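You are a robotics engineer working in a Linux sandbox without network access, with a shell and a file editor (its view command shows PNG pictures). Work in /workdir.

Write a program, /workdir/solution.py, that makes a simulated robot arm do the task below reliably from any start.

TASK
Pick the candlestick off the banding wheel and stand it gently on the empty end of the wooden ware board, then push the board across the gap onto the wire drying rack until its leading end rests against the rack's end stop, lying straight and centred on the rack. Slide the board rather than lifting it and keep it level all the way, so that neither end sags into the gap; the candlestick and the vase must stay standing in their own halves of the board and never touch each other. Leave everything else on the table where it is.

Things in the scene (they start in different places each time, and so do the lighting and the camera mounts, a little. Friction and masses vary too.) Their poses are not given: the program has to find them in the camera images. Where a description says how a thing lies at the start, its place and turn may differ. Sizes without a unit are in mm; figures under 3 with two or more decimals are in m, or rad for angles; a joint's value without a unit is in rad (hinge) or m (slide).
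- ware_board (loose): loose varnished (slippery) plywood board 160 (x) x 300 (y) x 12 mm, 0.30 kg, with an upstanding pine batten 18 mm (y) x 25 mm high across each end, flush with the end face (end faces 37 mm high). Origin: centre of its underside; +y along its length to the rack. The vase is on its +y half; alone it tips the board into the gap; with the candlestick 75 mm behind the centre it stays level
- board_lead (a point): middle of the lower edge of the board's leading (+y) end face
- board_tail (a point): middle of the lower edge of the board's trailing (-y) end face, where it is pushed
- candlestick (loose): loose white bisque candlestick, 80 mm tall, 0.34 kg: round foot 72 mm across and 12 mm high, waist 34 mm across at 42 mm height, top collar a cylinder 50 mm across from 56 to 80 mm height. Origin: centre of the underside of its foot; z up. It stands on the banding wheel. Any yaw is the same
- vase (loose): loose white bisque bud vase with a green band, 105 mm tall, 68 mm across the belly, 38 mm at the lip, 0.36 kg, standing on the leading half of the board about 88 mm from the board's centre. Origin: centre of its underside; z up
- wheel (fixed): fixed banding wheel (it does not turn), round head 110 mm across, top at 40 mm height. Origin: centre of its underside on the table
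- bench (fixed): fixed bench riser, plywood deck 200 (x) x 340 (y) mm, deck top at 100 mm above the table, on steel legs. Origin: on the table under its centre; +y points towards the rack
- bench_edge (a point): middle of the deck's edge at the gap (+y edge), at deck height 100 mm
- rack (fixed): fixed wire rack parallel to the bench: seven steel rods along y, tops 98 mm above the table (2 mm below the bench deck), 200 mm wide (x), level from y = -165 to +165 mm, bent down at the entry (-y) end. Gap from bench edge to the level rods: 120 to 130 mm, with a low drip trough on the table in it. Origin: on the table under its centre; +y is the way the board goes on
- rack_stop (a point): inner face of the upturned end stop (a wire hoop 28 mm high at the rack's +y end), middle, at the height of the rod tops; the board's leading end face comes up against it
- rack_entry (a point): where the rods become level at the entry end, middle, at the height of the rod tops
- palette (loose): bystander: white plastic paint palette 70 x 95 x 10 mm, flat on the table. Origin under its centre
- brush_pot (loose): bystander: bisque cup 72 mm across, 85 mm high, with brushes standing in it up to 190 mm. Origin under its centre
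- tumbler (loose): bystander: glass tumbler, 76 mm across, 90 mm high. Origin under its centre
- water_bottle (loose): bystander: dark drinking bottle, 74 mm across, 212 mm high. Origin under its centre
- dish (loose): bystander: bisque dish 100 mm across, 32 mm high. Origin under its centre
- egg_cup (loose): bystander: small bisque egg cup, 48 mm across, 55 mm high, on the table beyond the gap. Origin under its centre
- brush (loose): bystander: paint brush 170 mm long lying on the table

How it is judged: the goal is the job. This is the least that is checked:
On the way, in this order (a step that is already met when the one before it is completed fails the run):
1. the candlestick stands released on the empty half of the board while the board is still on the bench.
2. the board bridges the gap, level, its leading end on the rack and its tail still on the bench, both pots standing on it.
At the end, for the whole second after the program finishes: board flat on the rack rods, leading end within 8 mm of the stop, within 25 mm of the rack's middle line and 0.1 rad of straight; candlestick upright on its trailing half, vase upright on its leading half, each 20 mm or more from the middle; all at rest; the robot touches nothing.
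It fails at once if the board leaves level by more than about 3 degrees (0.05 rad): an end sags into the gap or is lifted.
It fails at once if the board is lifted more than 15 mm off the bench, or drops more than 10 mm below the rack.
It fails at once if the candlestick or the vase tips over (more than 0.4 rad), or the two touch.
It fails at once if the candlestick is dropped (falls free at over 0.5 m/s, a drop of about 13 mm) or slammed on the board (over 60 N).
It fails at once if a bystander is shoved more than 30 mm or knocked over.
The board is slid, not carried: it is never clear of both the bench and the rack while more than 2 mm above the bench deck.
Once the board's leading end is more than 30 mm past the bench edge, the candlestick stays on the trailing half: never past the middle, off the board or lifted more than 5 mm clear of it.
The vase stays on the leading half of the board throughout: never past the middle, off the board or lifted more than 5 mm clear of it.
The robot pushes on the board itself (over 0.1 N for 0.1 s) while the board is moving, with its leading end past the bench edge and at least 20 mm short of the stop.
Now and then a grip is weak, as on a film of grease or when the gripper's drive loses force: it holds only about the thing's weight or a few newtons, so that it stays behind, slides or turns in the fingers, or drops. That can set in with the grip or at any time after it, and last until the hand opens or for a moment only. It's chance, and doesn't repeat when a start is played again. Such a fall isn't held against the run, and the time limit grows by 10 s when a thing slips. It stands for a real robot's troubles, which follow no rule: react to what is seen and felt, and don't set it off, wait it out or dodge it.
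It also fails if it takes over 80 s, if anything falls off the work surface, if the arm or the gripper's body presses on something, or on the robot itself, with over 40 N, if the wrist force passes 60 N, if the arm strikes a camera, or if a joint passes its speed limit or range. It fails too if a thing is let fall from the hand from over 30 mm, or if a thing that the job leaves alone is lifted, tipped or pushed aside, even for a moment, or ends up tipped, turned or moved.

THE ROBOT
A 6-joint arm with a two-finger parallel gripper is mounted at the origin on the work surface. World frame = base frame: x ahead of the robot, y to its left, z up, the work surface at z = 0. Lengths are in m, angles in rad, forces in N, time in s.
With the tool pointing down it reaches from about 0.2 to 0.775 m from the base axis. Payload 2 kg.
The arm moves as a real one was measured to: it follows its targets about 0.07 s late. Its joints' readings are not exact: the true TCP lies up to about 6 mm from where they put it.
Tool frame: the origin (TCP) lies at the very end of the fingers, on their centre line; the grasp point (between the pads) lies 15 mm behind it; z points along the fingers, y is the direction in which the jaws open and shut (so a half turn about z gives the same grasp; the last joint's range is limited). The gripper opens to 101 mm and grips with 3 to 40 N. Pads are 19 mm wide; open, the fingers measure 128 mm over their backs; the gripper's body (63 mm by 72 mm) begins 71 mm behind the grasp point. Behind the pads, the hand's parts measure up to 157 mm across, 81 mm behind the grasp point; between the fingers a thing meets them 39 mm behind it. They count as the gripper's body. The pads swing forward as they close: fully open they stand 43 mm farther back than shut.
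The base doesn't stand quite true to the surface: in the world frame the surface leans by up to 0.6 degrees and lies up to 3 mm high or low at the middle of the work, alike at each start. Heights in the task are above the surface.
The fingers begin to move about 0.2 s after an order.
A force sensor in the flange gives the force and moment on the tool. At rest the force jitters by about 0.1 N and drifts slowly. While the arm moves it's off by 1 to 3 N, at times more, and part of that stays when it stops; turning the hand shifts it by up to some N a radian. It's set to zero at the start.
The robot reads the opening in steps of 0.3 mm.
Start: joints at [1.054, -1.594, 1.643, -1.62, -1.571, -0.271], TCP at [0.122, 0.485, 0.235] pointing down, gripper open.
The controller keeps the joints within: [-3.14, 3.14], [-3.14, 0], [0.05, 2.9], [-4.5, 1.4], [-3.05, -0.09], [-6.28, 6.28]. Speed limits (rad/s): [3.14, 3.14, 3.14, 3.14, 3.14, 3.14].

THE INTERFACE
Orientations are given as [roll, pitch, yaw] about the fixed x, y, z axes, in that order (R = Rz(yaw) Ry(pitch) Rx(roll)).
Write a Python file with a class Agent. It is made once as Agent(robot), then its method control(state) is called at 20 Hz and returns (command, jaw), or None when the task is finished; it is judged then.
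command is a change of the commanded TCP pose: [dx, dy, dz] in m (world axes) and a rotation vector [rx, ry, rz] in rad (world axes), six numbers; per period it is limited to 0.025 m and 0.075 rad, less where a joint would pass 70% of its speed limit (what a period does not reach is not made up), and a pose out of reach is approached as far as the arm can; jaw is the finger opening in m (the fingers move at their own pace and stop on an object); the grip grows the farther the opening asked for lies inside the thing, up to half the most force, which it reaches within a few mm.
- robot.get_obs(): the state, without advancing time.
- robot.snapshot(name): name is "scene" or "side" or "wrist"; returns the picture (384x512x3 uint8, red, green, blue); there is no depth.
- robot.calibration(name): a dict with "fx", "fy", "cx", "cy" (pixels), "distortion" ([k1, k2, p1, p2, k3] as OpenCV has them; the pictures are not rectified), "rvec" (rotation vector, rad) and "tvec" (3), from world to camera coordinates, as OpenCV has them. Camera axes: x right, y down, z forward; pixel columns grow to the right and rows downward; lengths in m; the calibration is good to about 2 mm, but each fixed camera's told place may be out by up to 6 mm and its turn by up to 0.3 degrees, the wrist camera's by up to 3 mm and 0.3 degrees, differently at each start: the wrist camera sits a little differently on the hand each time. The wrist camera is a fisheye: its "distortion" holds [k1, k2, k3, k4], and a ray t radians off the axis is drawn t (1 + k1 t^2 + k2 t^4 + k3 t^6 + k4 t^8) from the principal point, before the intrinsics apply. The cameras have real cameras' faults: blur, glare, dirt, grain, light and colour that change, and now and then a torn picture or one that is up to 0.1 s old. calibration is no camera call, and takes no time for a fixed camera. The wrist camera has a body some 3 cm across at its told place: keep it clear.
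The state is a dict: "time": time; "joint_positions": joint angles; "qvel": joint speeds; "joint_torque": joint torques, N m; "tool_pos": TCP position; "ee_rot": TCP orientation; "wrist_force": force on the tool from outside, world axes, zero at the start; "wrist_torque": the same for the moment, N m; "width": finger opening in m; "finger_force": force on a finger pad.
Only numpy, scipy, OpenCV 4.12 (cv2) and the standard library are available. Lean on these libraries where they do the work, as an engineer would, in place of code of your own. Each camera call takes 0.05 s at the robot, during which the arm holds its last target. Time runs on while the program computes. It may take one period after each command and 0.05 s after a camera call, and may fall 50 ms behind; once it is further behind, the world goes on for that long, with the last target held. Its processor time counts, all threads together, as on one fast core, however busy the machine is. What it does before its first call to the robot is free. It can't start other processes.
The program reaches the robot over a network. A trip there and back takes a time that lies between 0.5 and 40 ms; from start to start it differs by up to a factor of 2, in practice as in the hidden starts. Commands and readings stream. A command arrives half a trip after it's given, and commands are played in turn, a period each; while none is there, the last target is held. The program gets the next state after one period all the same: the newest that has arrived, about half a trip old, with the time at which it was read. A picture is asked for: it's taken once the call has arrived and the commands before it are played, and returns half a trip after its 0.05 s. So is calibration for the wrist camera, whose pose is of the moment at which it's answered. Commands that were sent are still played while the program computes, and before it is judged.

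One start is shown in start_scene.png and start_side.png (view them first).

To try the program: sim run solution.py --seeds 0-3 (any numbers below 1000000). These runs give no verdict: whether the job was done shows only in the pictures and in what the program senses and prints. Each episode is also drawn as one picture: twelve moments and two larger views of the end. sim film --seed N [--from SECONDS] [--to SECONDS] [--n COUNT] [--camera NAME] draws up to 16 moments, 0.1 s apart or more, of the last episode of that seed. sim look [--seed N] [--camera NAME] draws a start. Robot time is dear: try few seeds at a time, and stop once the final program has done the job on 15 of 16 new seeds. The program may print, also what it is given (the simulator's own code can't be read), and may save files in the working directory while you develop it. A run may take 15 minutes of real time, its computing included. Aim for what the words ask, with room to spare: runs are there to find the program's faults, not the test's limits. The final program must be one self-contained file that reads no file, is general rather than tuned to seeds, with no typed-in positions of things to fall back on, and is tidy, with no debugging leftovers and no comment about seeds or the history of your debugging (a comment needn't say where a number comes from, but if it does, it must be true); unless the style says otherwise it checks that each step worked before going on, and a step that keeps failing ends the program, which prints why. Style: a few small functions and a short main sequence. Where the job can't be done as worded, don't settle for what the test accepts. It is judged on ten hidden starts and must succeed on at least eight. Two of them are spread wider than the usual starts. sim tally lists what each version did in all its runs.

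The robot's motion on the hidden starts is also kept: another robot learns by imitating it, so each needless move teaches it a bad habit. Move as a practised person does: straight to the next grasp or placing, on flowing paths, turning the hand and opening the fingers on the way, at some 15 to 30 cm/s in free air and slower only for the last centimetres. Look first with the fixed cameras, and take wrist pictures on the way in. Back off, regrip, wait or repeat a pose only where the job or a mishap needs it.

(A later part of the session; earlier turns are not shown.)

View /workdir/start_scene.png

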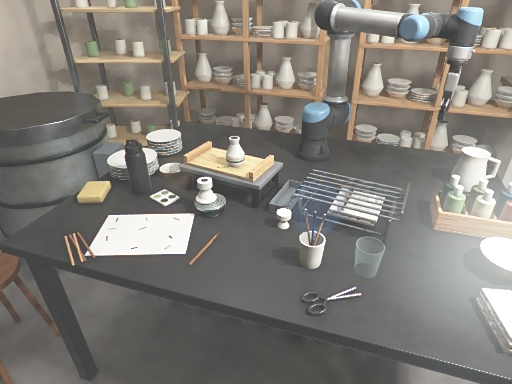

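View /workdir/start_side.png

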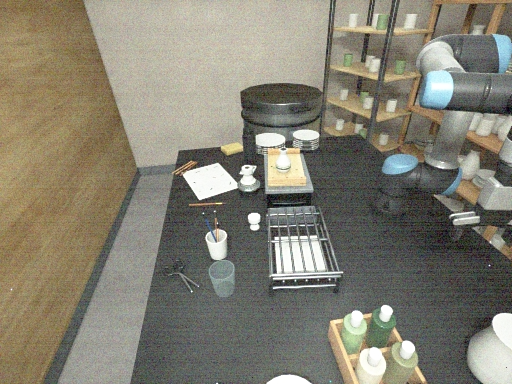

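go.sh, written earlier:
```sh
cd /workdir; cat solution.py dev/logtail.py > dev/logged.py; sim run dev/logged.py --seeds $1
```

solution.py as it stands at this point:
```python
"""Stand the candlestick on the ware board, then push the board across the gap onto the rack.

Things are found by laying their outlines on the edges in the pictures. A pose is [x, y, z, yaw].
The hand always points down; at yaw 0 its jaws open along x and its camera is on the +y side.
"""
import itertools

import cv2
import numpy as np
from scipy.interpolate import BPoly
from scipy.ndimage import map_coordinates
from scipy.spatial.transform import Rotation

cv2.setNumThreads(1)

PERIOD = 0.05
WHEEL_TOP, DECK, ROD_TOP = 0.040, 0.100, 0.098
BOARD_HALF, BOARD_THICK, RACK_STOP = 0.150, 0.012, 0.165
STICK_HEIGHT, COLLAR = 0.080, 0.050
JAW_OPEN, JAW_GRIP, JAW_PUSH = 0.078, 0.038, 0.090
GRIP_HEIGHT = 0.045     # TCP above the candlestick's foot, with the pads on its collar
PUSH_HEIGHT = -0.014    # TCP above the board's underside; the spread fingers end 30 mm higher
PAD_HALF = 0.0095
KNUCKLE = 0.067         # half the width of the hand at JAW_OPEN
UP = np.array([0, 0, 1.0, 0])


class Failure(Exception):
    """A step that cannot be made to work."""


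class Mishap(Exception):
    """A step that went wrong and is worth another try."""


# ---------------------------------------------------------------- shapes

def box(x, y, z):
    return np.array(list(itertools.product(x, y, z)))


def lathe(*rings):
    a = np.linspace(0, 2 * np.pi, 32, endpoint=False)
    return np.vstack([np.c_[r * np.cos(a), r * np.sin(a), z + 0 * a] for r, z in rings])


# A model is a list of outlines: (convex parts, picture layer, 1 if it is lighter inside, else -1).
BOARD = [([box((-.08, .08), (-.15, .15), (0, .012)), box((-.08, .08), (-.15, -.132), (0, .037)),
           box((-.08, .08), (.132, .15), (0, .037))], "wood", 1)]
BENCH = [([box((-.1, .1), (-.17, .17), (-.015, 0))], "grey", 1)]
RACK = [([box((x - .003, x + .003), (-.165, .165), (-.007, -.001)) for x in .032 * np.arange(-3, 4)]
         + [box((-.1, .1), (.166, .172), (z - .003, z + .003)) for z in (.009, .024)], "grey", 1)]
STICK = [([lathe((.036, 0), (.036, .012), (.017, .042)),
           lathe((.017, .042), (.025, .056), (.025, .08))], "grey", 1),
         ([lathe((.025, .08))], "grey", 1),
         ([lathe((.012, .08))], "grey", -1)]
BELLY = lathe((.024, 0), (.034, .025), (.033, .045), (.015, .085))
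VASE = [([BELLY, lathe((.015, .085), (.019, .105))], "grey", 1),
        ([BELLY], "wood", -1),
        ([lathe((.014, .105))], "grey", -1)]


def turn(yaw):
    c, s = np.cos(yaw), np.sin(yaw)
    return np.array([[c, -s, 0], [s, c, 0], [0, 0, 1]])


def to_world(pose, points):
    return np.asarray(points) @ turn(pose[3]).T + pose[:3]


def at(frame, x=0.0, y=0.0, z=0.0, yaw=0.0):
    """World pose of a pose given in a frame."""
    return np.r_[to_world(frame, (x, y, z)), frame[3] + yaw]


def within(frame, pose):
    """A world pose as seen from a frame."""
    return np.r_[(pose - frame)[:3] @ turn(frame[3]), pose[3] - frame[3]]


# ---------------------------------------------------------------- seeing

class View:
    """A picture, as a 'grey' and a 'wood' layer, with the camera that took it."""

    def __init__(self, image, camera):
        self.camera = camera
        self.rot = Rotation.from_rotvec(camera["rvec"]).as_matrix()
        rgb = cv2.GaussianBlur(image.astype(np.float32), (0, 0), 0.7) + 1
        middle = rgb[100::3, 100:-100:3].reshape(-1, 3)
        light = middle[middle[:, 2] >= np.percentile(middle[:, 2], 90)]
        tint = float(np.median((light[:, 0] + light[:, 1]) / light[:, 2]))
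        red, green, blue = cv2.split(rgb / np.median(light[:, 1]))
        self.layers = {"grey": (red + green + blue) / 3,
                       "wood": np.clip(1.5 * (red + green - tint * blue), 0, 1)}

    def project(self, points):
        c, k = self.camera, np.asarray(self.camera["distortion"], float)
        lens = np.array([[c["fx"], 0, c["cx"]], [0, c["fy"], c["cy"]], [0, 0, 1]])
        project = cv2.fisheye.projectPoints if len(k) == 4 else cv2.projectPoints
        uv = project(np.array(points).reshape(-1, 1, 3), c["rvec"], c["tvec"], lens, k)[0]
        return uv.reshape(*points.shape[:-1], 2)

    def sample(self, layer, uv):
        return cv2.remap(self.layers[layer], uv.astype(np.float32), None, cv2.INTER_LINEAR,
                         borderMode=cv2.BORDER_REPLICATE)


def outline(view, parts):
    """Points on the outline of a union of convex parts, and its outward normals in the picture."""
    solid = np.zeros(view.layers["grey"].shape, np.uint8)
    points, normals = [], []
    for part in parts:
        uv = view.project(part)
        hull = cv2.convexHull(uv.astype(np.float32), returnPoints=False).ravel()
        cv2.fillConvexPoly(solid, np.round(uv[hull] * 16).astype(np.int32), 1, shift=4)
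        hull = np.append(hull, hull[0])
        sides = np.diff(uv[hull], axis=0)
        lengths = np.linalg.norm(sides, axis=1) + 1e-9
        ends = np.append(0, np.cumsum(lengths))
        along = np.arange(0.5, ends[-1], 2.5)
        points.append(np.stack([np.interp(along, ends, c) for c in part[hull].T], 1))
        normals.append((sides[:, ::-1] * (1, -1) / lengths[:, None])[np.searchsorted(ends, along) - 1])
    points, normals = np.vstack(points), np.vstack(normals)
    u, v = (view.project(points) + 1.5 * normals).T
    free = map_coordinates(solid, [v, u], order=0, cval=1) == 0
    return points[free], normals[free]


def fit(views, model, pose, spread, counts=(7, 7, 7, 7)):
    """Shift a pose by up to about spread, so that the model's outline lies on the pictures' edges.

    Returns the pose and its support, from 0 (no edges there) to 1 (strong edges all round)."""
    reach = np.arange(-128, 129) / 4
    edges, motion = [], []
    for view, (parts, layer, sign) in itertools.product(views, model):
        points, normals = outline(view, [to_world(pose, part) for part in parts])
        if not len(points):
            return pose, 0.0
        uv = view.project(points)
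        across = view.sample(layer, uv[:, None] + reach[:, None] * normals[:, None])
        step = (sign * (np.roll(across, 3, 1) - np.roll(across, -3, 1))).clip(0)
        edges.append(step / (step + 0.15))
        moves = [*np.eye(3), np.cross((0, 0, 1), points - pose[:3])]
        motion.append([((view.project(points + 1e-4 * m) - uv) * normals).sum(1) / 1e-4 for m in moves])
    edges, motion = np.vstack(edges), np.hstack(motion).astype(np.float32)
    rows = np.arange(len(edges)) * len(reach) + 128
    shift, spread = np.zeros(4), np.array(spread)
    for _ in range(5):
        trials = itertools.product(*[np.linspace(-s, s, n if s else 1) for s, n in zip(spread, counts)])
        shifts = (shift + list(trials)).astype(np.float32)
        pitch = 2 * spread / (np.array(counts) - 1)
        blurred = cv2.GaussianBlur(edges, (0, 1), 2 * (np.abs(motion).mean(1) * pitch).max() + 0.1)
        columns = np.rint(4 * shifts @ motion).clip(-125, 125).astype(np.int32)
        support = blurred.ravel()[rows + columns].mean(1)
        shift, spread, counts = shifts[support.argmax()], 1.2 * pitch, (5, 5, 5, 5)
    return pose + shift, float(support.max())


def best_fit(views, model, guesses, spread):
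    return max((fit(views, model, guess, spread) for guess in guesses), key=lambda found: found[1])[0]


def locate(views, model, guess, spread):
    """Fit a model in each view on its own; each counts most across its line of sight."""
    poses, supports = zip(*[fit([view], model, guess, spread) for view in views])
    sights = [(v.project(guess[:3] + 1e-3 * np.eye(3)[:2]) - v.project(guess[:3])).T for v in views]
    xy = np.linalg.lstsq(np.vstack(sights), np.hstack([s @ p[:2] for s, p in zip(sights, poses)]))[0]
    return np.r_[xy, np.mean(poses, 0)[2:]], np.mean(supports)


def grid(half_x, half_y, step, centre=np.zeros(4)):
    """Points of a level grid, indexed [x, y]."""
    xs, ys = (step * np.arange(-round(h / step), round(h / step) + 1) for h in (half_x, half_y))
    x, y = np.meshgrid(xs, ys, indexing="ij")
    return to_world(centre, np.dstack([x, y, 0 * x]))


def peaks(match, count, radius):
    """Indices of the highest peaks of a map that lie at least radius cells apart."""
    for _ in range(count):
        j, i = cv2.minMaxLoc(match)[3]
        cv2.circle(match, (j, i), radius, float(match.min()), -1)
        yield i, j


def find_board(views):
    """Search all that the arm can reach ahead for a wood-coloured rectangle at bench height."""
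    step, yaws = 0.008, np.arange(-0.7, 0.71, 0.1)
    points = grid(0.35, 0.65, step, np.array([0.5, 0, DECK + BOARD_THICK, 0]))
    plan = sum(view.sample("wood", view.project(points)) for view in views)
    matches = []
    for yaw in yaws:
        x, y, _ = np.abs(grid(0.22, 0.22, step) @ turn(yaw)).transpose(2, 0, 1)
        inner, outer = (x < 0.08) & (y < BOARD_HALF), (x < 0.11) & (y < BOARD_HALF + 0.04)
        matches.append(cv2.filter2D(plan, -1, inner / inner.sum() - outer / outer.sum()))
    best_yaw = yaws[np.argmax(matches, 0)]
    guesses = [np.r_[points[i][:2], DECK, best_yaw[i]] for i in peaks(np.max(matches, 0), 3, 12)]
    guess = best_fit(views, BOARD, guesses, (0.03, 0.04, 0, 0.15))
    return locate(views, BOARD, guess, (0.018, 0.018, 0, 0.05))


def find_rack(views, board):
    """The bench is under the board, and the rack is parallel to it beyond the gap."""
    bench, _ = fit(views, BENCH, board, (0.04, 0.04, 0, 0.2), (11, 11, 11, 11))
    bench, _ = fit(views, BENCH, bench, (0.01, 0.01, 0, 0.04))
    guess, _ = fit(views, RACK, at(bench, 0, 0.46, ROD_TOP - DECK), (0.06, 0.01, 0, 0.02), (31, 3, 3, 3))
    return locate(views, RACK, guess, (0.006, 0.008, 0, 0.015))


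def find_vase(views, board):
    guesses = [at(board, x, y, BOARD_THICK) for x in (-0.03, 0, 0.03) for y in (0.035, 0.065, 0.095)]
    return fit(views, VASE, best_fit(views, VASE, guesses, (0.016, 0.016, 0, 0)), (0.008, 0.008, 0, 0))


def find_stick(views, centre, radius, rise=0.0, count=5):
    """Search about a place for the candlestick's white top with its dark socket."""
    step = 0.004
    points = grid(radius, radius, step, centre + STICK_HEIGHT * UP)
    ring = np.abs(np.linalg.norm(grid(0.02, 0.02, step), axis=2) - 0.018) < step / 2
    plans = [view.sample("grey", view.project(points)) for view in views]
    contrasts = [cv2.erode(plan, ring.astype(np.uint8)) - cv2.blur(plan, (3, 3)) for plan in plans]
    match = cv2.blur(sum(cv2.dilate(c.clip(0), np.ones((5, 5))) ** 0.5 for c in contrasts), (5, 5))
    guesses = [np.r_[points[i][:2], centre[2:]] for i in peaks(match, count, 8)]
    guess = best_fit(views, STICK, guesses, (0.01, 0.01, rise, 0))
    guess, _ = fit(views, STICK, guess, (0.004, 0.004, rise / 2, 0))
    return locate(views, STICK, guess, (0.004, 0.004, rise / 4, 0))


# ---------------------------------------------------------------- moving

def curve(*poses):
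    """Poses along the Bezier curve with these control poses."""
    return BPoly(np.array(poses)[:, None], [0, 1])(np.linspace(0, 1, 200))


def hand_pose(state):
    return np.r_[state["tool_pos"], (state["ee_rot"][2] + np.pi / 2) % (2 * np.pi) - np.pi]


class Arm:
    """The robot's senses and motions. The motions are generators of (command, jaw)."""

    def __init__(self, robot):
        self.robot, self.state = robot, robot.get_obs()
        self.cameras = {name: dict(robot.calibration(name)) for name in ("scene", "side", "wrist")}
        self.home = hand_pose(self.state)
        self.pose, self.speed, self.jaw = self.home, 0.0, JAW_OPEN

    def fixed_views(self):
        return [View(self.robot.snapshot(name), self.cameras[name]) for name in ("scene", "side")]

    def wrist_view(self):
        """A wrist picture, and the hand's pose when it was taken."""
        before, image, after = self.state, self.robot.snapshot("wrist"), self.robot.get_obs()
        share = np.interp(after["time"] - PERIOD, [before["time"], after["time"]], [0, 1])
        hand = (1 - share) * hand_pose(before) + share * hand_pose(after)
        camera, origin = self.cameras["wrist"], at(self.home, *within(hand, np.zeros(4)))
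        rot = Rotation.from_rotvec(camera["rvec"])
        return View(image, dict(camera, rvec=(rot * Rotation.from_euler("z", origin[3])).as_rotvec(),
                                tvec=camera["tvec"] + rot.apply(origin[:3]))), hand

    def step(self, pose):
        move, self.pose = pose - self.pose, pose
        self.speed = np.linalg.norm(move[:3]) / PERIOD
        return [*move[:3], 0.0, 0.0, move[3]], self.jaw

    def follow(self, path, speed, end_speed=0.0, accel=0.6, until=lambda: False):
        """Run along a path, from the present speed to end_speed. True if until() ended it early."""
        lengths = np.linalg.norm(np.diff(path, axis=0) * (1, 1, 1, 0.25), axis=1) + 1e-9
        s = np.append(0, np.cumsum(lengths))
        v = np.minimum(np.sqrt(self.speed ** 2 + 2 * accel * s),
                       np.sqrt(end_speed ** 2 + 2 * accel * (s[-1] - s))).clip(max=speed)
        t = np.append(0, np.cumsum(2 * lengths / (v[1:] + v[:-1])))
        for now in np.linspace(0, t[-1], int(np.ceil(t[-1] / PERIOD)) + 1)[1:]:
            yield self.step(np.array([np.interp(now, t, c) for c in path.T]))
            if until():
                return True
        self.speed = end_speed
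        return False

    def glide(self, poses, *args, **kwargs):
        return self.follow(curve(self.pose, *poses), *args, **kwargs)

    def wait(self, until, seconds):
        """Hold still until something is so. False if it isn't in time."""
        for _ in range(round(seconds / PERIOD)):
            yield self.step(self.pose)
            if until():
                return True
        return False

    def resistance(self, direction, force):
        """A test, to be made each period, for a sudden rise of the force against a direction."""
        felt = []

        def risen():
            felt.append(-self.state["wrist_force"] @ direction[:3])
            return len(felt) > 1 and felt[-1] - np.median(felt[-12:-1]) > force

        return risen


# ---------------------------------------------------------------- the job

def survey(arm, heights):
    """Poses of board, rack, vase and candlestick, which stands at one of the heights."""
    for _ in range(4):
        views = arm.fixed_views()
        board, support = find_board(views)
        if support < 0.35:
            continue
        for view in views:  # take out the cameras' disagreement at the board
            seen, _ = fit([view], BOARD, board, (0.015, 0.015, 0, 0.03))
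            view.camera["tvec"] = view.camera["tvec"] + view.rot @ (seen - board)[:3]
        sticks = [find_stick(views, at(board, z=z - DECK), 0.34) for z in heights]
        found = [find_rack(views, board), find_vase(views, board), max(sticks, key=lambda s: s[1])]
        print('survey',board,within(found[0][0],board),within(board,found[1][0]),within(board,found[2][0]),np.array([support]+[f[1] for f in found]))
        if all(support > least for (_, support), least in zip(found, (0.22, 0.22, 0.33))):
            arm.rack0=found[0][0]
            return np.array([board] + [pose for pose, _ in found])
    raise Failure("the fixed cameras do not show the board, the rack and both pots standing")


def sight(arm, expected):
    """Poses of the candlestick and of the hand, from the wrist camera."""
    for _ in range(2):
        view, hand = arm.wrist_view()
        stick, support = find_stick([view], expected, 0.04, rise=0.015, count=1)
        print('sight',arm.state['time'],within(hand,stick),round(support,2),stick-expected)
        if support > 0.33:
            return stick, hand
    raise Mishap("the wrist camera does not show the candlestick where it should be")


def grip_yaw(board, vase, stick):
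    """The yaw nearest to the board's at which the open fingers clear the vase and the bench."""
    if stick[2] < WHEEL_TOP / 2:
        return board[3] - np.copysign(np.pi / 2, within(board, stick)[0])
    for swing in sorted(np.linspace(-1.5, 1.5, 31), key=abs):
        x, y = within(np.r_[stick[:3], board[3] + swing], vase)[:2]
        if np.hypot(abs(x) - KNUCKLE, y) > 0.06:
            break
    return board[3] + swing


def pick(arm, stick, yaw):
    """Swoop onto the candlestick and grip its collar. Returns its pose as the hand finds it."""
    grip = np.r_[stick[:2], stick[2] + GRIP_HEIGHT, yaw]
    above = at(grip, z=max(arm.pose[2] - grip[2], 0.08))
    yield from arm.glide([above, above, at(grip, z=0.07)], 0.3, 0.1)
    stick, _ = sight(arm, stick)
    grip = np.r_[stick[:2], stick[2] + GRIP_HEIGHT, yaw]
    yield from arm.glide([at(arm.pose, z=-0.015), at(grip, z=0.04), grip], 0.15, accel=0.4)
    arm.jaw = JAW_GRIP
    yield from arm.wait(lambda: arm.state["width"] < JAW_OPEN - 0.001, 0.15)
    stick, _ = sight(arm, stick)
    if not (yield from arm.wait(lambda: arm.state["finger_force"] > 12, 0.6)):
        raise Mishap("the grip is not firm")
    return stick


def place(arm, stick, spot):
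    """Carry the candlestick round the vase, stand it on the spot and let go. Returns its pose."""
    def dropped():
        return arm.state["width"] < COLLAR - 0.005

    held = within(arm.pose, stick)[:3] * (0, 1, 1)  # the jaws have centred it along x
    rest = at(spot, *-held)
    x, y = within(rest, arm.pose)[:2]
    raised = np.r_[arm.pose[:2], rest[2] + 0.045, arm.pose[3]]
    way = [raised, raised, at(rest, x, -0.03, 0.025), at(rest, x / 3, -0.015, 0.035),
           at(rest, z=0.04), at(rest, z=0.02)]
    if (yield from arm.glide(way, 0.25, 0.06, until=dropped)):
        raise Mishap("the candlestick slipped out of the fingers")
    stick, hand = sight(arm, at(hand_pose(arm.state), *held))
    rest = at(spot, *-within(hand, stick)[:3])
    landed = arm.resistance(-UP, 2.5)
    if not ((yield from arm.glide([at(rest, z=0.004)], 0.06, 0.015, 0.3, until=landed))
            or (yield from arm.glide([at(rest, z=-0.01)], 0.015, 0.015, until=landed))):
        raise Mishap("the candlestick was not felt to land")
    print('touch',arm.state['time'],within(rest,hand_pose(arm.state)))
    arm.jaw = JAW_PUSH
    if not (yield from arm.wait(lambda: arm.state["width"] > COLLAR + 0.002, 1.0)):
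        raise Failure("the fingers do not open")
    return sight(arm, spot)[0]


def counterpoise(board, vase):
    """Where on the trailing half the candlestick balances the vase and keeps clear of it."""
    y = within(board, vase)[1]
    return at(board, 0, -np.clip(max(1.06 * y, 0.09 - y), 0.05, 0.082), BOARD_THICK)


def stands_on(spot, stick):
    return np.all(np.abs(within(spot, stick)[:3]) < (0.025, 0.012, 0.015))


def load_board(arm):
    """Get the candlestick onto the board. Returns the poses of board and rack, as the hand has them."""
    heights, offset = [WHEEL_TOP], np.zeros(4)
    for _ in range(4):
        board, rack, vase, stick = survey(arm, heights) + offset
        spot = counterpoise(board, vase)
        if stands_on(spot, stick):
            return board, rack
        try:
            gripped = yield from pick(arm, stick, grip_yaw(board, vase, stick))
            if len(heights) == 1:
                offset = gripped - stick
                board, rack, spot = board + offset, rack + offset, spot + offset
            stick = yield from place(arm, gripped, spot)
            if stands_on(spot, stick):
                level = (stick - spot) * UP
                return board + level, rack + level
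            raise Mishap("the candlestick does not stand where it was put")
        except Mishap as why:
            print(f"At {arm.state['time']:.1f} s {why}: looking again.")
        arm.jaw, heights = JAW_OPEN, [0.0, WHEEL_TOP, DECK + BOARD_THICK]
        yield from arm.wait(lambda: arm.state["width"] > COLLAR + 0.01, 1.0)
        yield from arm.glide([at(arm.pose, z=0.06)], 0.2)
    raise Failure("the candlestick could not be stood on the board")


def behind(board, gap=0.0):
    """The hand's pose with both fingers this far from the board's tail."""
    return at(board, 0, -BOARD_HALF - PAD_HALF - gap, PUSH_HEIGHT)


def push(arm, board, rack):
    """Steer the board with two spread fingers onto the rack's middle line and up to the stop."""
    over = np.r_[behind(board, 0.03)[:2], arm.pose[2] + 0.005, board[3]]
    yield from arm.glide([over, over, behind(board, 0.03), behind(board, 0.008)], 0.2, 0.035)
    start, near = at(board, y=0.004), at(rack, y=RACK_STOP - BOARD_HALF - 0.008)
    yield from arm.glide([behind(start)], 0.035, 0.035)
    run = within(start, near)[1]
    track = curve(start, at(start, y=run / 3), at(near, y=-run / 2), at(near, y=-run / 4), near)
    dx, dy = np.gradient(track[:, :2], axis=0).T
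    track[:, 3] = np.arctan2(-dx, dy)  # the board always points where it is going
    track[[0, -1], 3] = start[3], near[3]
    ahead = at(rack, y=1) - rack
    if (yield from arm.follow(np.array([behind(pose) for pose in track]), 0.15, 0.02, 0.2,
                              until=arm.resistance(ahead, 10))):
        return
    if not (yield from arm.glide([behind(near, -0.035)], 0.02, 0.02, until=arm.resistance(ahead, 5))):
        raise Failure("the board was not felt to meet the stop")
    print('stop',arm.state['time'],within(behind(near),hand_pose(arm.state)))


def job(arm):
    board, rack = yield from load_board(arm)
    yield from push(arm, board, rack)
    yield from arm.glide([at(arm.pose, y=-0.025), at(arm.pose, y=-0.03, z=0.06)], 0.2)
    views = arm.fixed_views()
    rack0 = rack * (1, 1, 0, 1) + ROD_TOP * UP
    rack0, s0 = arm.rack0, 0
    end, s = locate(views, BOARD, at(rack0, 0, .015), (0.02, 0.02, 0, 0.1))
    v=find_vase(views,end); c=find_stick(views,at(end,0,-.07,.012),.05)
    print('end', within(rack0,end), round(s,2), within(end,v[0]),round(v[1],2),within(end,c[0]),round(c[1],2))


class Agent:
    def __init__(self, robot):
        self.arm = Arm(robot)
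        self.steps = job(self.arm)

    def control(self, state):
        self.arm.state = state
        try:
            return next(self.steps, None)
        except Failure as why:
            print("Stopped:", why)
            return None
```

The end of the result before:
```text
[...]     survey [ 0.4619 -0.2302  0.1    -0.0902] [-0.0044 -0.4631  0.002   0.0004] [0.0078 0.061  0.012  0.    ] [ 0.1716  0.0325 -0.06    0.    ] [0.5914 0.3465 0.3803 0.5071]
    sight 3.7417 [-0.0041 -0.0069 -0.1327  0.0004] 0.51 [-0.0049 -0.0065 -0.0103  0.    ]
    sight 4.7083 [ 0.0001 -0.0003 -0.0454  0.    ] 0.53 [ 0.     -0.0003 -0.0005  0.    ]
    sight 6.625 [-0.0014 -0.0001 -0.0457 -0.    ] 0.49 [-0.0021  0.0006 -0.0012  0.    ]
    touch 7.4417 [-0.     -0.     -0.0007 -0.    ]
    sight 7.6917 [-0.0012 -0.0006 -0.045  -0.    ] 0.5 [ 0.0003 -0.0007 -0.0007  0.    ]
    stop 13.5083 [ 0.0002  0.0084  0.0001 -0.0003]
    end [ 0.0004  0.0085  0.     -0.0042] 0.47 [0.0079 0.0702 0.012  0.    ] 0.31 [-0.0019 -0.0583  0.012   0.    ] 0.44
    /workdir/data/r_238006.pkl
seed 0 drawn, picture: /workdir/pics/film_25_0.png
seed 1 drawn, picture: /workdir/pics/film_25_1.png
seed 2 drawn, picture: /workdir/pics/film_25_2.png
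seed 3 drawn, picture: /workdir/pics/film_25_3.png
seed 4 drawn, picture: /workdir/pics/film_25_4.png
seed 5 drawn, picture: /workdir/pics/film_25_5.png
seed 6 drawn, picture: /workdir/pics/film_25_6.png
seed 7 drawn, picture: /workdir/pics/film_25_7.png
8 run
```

```bash
cd /workdir; cat > dev/t4.py <<'E'
import sys,pickle,glob; sys.path.insert(0,'.')
from solution import *
np.set_printoptions(precision=4,suppress=True,linewidth=250)
o=[]
for f in '226777 205431 248314 243404 204890 246967 215243 238006'.split():
    L,P,cal=pickle.load(open(f'data/r_{f}.pkl','rb'))
    w=[p for p in P if p[0]=='wrist']
    o.append(np.hstack([cv2.resize(w[i][1][:,:,::-1],(400,300)) for i in (0,-1)]))
    if f=='226777': continue
    ff=np.array([l[0]['finger_force'] for l in L]);t=np.array([l[0]['time'] for l in L]);H=np.array([hand_pose(l[0]) for l in L])
    i=np.argmax((t>8.5)&(ff>.3)); j=i+np.argmax(ff[i:]>3.2)
    # commanded pose where creep starts
    C=np.array([l[1] for l in L]);k=np.argmax((t>8.5)&(np.abs(C[:,2]-C[i+3,2])<1e-5))
    print(f,'tail contact vs expected',round(within(C[k],H[i])[1]-.008,4),'push ff',np.median(ff[i:j]).round(2),'travel',np.linalg.norm((H[j]-H[i])[:2]).round(4))
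cv2.imwrite('pics/z.png',np.vstack([np.hstack(o[i:i+2]) for i in (0,2,4,6)]))
E
python dev/t4.py
```

View /workdir/pics/z.png

```text
205431 tail contact vs expected 0.003 push ff 1.13 travel 0.4664
248314 tail contact vs expected 0.0014 push ff 1.0 travel 0.4719
243404 tail contact vs expected -0.0004 push ff 1.0 travel 0.471
204890 tail contact vs expected 0.0011 push ff 1.22 travel 0.4645
246967 tail contact vs expected 0.0012 push ff 1.33 travel 0.46
215243 tail contact vs expected 0.0029 push ff 1.1 travel 0.4631
238006 tail contact vs expected -0.0004 push ff 1.31 travel 0.4789
```

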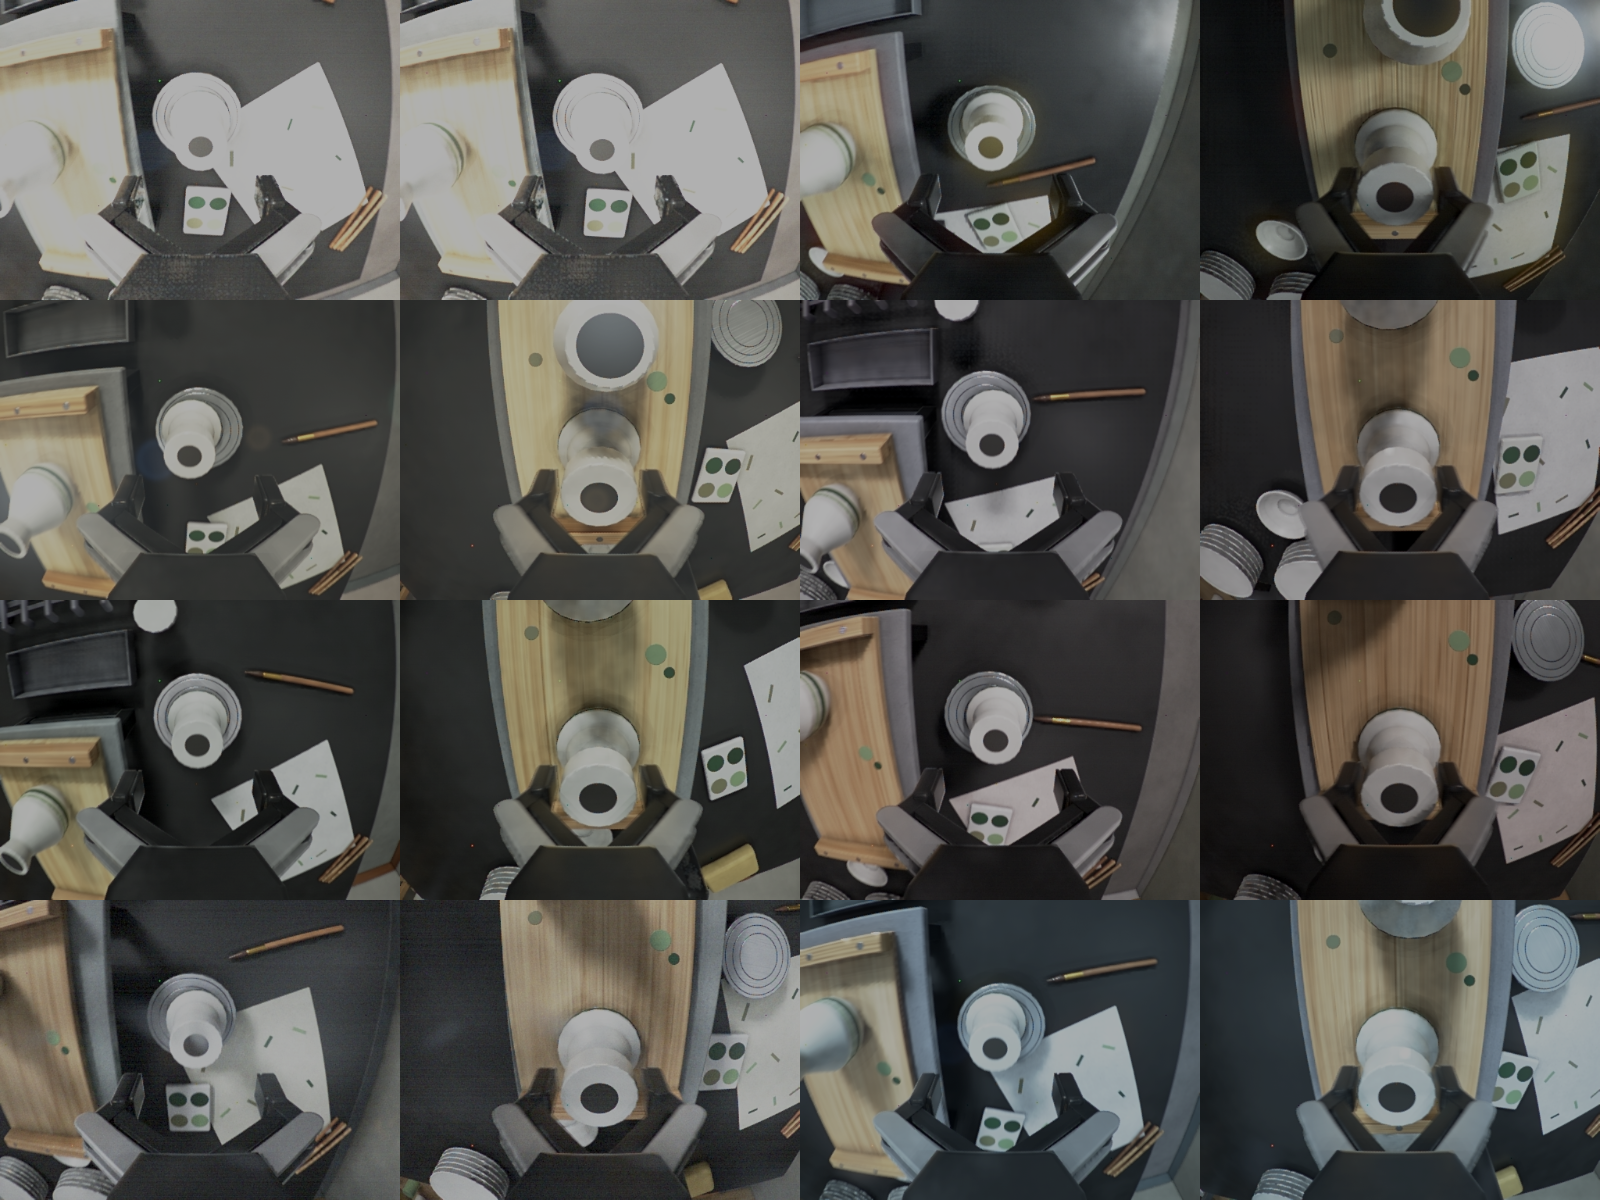

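```bash
cd /workdir; python - <<'E'
s=open('solution.py').read()
def rep(a,b):
    global s
    assert a in s,a
    s=s.replace(a,b)
rep('''    guess, _ = fit(views, RACK, at(bench, 0, 0.46, ROD_TOP - DECK), (0.06, 0.01, 0, 0.02), (31, 3, 3, 3))
    return locate(views, RACK, guess, (0.006, 0.008, 0, 0.015))
''','''    guess = at(bench, 0, BENCH_TO_RACK, ROD_TOP - DECK)
    guess, _ = fit(views, RACK, guess, (0.06, 0.01, 0, 0.02), (31, 3, 3, 3))
    rack, support = locate(views, RACK, guess, (0.006, 0.008, 0, 0.015))
    return at(rack, y=BENCH_TO_RACK - within(bench, rack)[1]), support  # rods say little along y
''')
rep("STICK_HEIGHT, COLLAR =","BENCH_TO_RACK = 0.170 + 0.125 + 0.165  # centre to centre: half the deck, the gap, half the rods\nSTICK_HEIGHT, COLLAR =")
rep('''def sight(arm, expected):
    """Poses of the candlestick and of the hand, from the wrist camera."""''','''def sight(arm, expected):
    """Poses of the candlestick (None if it isn't seen) and of the hand, from the wrist camera."""''')
rep('''        if support > 0.33:
            return stick, hand
    raise Mishap("the wrist camera does not show the candlestick where it should be")''','''        if support > 0.18:
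            return stick, hand
    return None, hand''')
rep('''    stick, _ = sight(arm, stick)
    grip =''','''    stick, _ = sight(arm, stick)
    if stick is None:
        raise Mishap("the wrist camera does not show the candlestick")
    grip =''')
rep('''    yield from arm.wait(lambda: arm.state["width"] < JAW_OPEN - 0.001, 0.15)
    stick, _ = sight(arm, stick)
''','''    yield from arm.wait(lambda: arm.state["width"] < JAW_OPEN - 0.001, 0.15)
    close_up, _ = sight(arm, stick)
''')
rep('''not firm")
    return stick''','''not firm")
    return stick if close_up is None else close_up''')
rep('''at(rest, x, -0.03, 0.025), at(rest, x / 3, -0.015, 0.035),
           at(rest, z=0.04), at(rest, z=0.02)]''','''at(rest, x, -0.03, 0.03), at(rest, x / 3, -0.015, 0.035),
           at(rest, z=0.045), at(rest, z=0.026)]''')
rep("arm.glide(way, 0.25, 0.06,","arm.glide(way, 0.25, 0.08,")
rep('''    rest = at(spot, *-within(hand, stick)[:3])
''','''    if stick is not None:  # it may have slid in the fingers
        rest = at(spot, *-within(hand, stick)[:3] * (0, 1, 1))
''')
rep("arm.glide([at(rest, z=0.004)], 0.06, 0.015, 0.3,","arm.glide([at(rest, z=0.003)], 0.08, 0.015, 0.25,")
rep("    return np.all(np.abs(within(spot","    return stick is not None and np.all(np.abs(within(spot")
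rep('''        yield from arm.wait(lambda: arm.state["width"] > COLLAR + 0.01, 1.0)''','''        yield from arm.wait(lambda: abs(arm.state["width"] - COLLAR) > 0.005, 1.0)''')
rep("RACK_STOP - BOARD_HALF - 0.008","RACK_STOP - BOARD_HALF - 0.009")
open('solution.py','w').write(s)
E
bash dev/go.sh 0,14-20 2>&1 | head -5
```

```text
seed 0: ran (16.12 s, 0.3 s of it while the program computed)
  peaks (forces smoothed over 0.04 s; joint_speed as a share of its limit): {'wrist_N': 14.28, 'joint_speed': 0.26}
  printed:
    survey [ 0.4651 -0.2557  0.1    -0.2163] [ 0.0052 -0.4736  0.002  -0.0515] [-0.0069  0.0416  0.012   0.    ] [ 0.1581  0.0348 -0.06    0.    ] [0.6026 0.3634 0.3723 0.5121]
    sight 3.8583 [ 0.0013 -0.0047 -0.1316  0.0003] 0.29 [-0.     -0.0048 -0.009   0.    ]
```

```bash
cd /workdir; sed -i 's/--seeds $1/--seeds $1 | tee -a dev\/out.txt/' dev/go.sh; sim tally; cat > dev/ev.py <<'E'
import sys,pickle,glob,os; sys.path.insert(0,'.')
import solution; from solution import *
solution.print=lambda *a:None
np.set_printoptions(precision=3,suppress=True,linewidth=250)
class Rb:
    def __init__(s,L,P,cal): s.L,s.P,s.cal=L,P,cal
    def get_obs(s): return s.L[0][0]
    def calibration(s,n): return s.cal[n]
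    def snapshot(s,n): return [p[1] for p in s.P if p[0]==n][s.i]
fs=sorted(glob.glob('data/r_*.pkl'),key=os.path.getmtime)[-int(sys.argv[1]):];o=[]
for f in fs:
    L,P,cal=pickle.load(open(f,'rb'));R=Rb(L,P,cal);R.i=0;a=Arm(R);b,r,v,c=survey(a,[.04]);R.i=-1
    V=a.fixed_views();e,s=locate(V,BOARD,at(r,0,.015),(.02,.02,0,.1))
    ff=np.array([l[0]['finger_force'] for l in L]);j=np.array([l[2] for l in L]);g=ff[j==JAW_GRIP];g=g[np.argmax(g>1):]
    print(f,round(L[-1][0]['time'],1),'npics',len(P),'start',within(r,b),'vase',within(b,v)[:2],'stick',within(b,c)[:2],'end',within(r,e),'minff',g.min().round(1))
    o.append(cv2.resize(R.snapshot('side')[130:320,190:390,::-1],None,fx=2,fy=2))
o+=[o[0]*0]*(-len(o)%4)
cv2.imwrite('pics/z.png',np.vstack([np.hstack(o[i:i+4]) for i in range(0,len(o),4)]))
E
python dev/ev.py 8
```

View /workdir/pics/z.png

```text
version 1, dev/probe.py: 2 runs, on seeds 0-1; peak wrist force 0 N, highest fall 0 mm, largest shift of a thing to be left alone 0 mm
version 2, dev/probe.py: 12 runs, on seeds 2-13; peak wrist force 0 N, highest fall 0 mm, largest shift of a thing to be left alone 0 mm
version 3, dev/survey.py: 1 runs, on seeds 9; peak wrist force 1 N, highest fall 0 mm, largest shift of a thing to be left alone 0 mm
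version 4, dev/logged.py: 2 runs, on seeds 8-9; peak wrist force 10 N, highest fall 0 mm, largest shift of a thing to be left alone 0 mm
version 5, dev/logged.py: 8 runs, on seeds 0-7; peak wrist force 16 N, highest fall 0 mm, largest shift of a thing to be left alone 0 mm
version 6, dev/logged.py: 5 runs, on seeds 0,14-17; peak wrist force 19 N, highest fall 0 mm, largest shift of a thing to be left alone 0 mm
The program as it stands hasn't run.
data/r_246967.pkl 13.8 npics 8 start [ 0.004 -0.449  0.002  0.049] vase [-0.005  0.079] stick [0.192 0.025] end [-0.002  0.004  0.    -0.01 ] minff 20.0
data/r_215243.pkl 14.3 npics 8 start [-0.029 -0.447  0.002  0.02 ] vase [-0.031  0.081] stick [0.203 0.001] end [ 0.     0.005  0.    -0.005] minff 20.2
data/r_238006.pkl 14.2 npics 8 start [-0.004 -0.463  0.002  0.   ] vase [0.008 0.061] stick [0.172 0.033] end [-0.     0.009  0.    -0.009] minff 19.6
data/r_213479.pkl 14.1 npics 8 start [-0.002 -0.447  0.002  0.043] vase [0.025 0.042] stick [0.177 0.133] end [ 0.002  0.     0.    -0.015] minff 19.3
data/r_226777.pkl 14.6 npics 8 start [ 0.005 -0.474  0.002 -0.051] vase [-0.007  0.042] stick [0.158 0.035] end [ 0.002  0.009  0.    -0.018] minff 21.1
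data/r_233015.pkl 14.2 npics 8 start [ 0.002 -0.454  0.002  0.005] vase [0.015 0.048] stick [0.174 0.122] end [-0.001  0.004  0.    -0.017] minff 21.2
data/r_231193.pkl 14.2 npics 9 start [-0.013 -0.452  0.002  0.058] vase [0.009 0.043] stick [0.191 0.029] end [-0.002  0.001  0.    -0.007] minff 19.9
Traceback (most recent call last):
  File "/workdir/dev/ev.py", line 12, in <module>
    L,P,cal=pickle.load(open(f,'rb'));R=Rb(L,P,cal);R.i=0;a=Arm(R);b,r,v,c=survey(a,[.04]);R.i=-1
                                                                           ~~~~~~^^^^^^^^^
  File "/workdir/solution.py", line 326, in survey
    raise Failure("the fixed cameras do not show the board, the rack and both pots standing")
solution.Failure: the fixed cameras do not show the board, the rack and both pots standing
```

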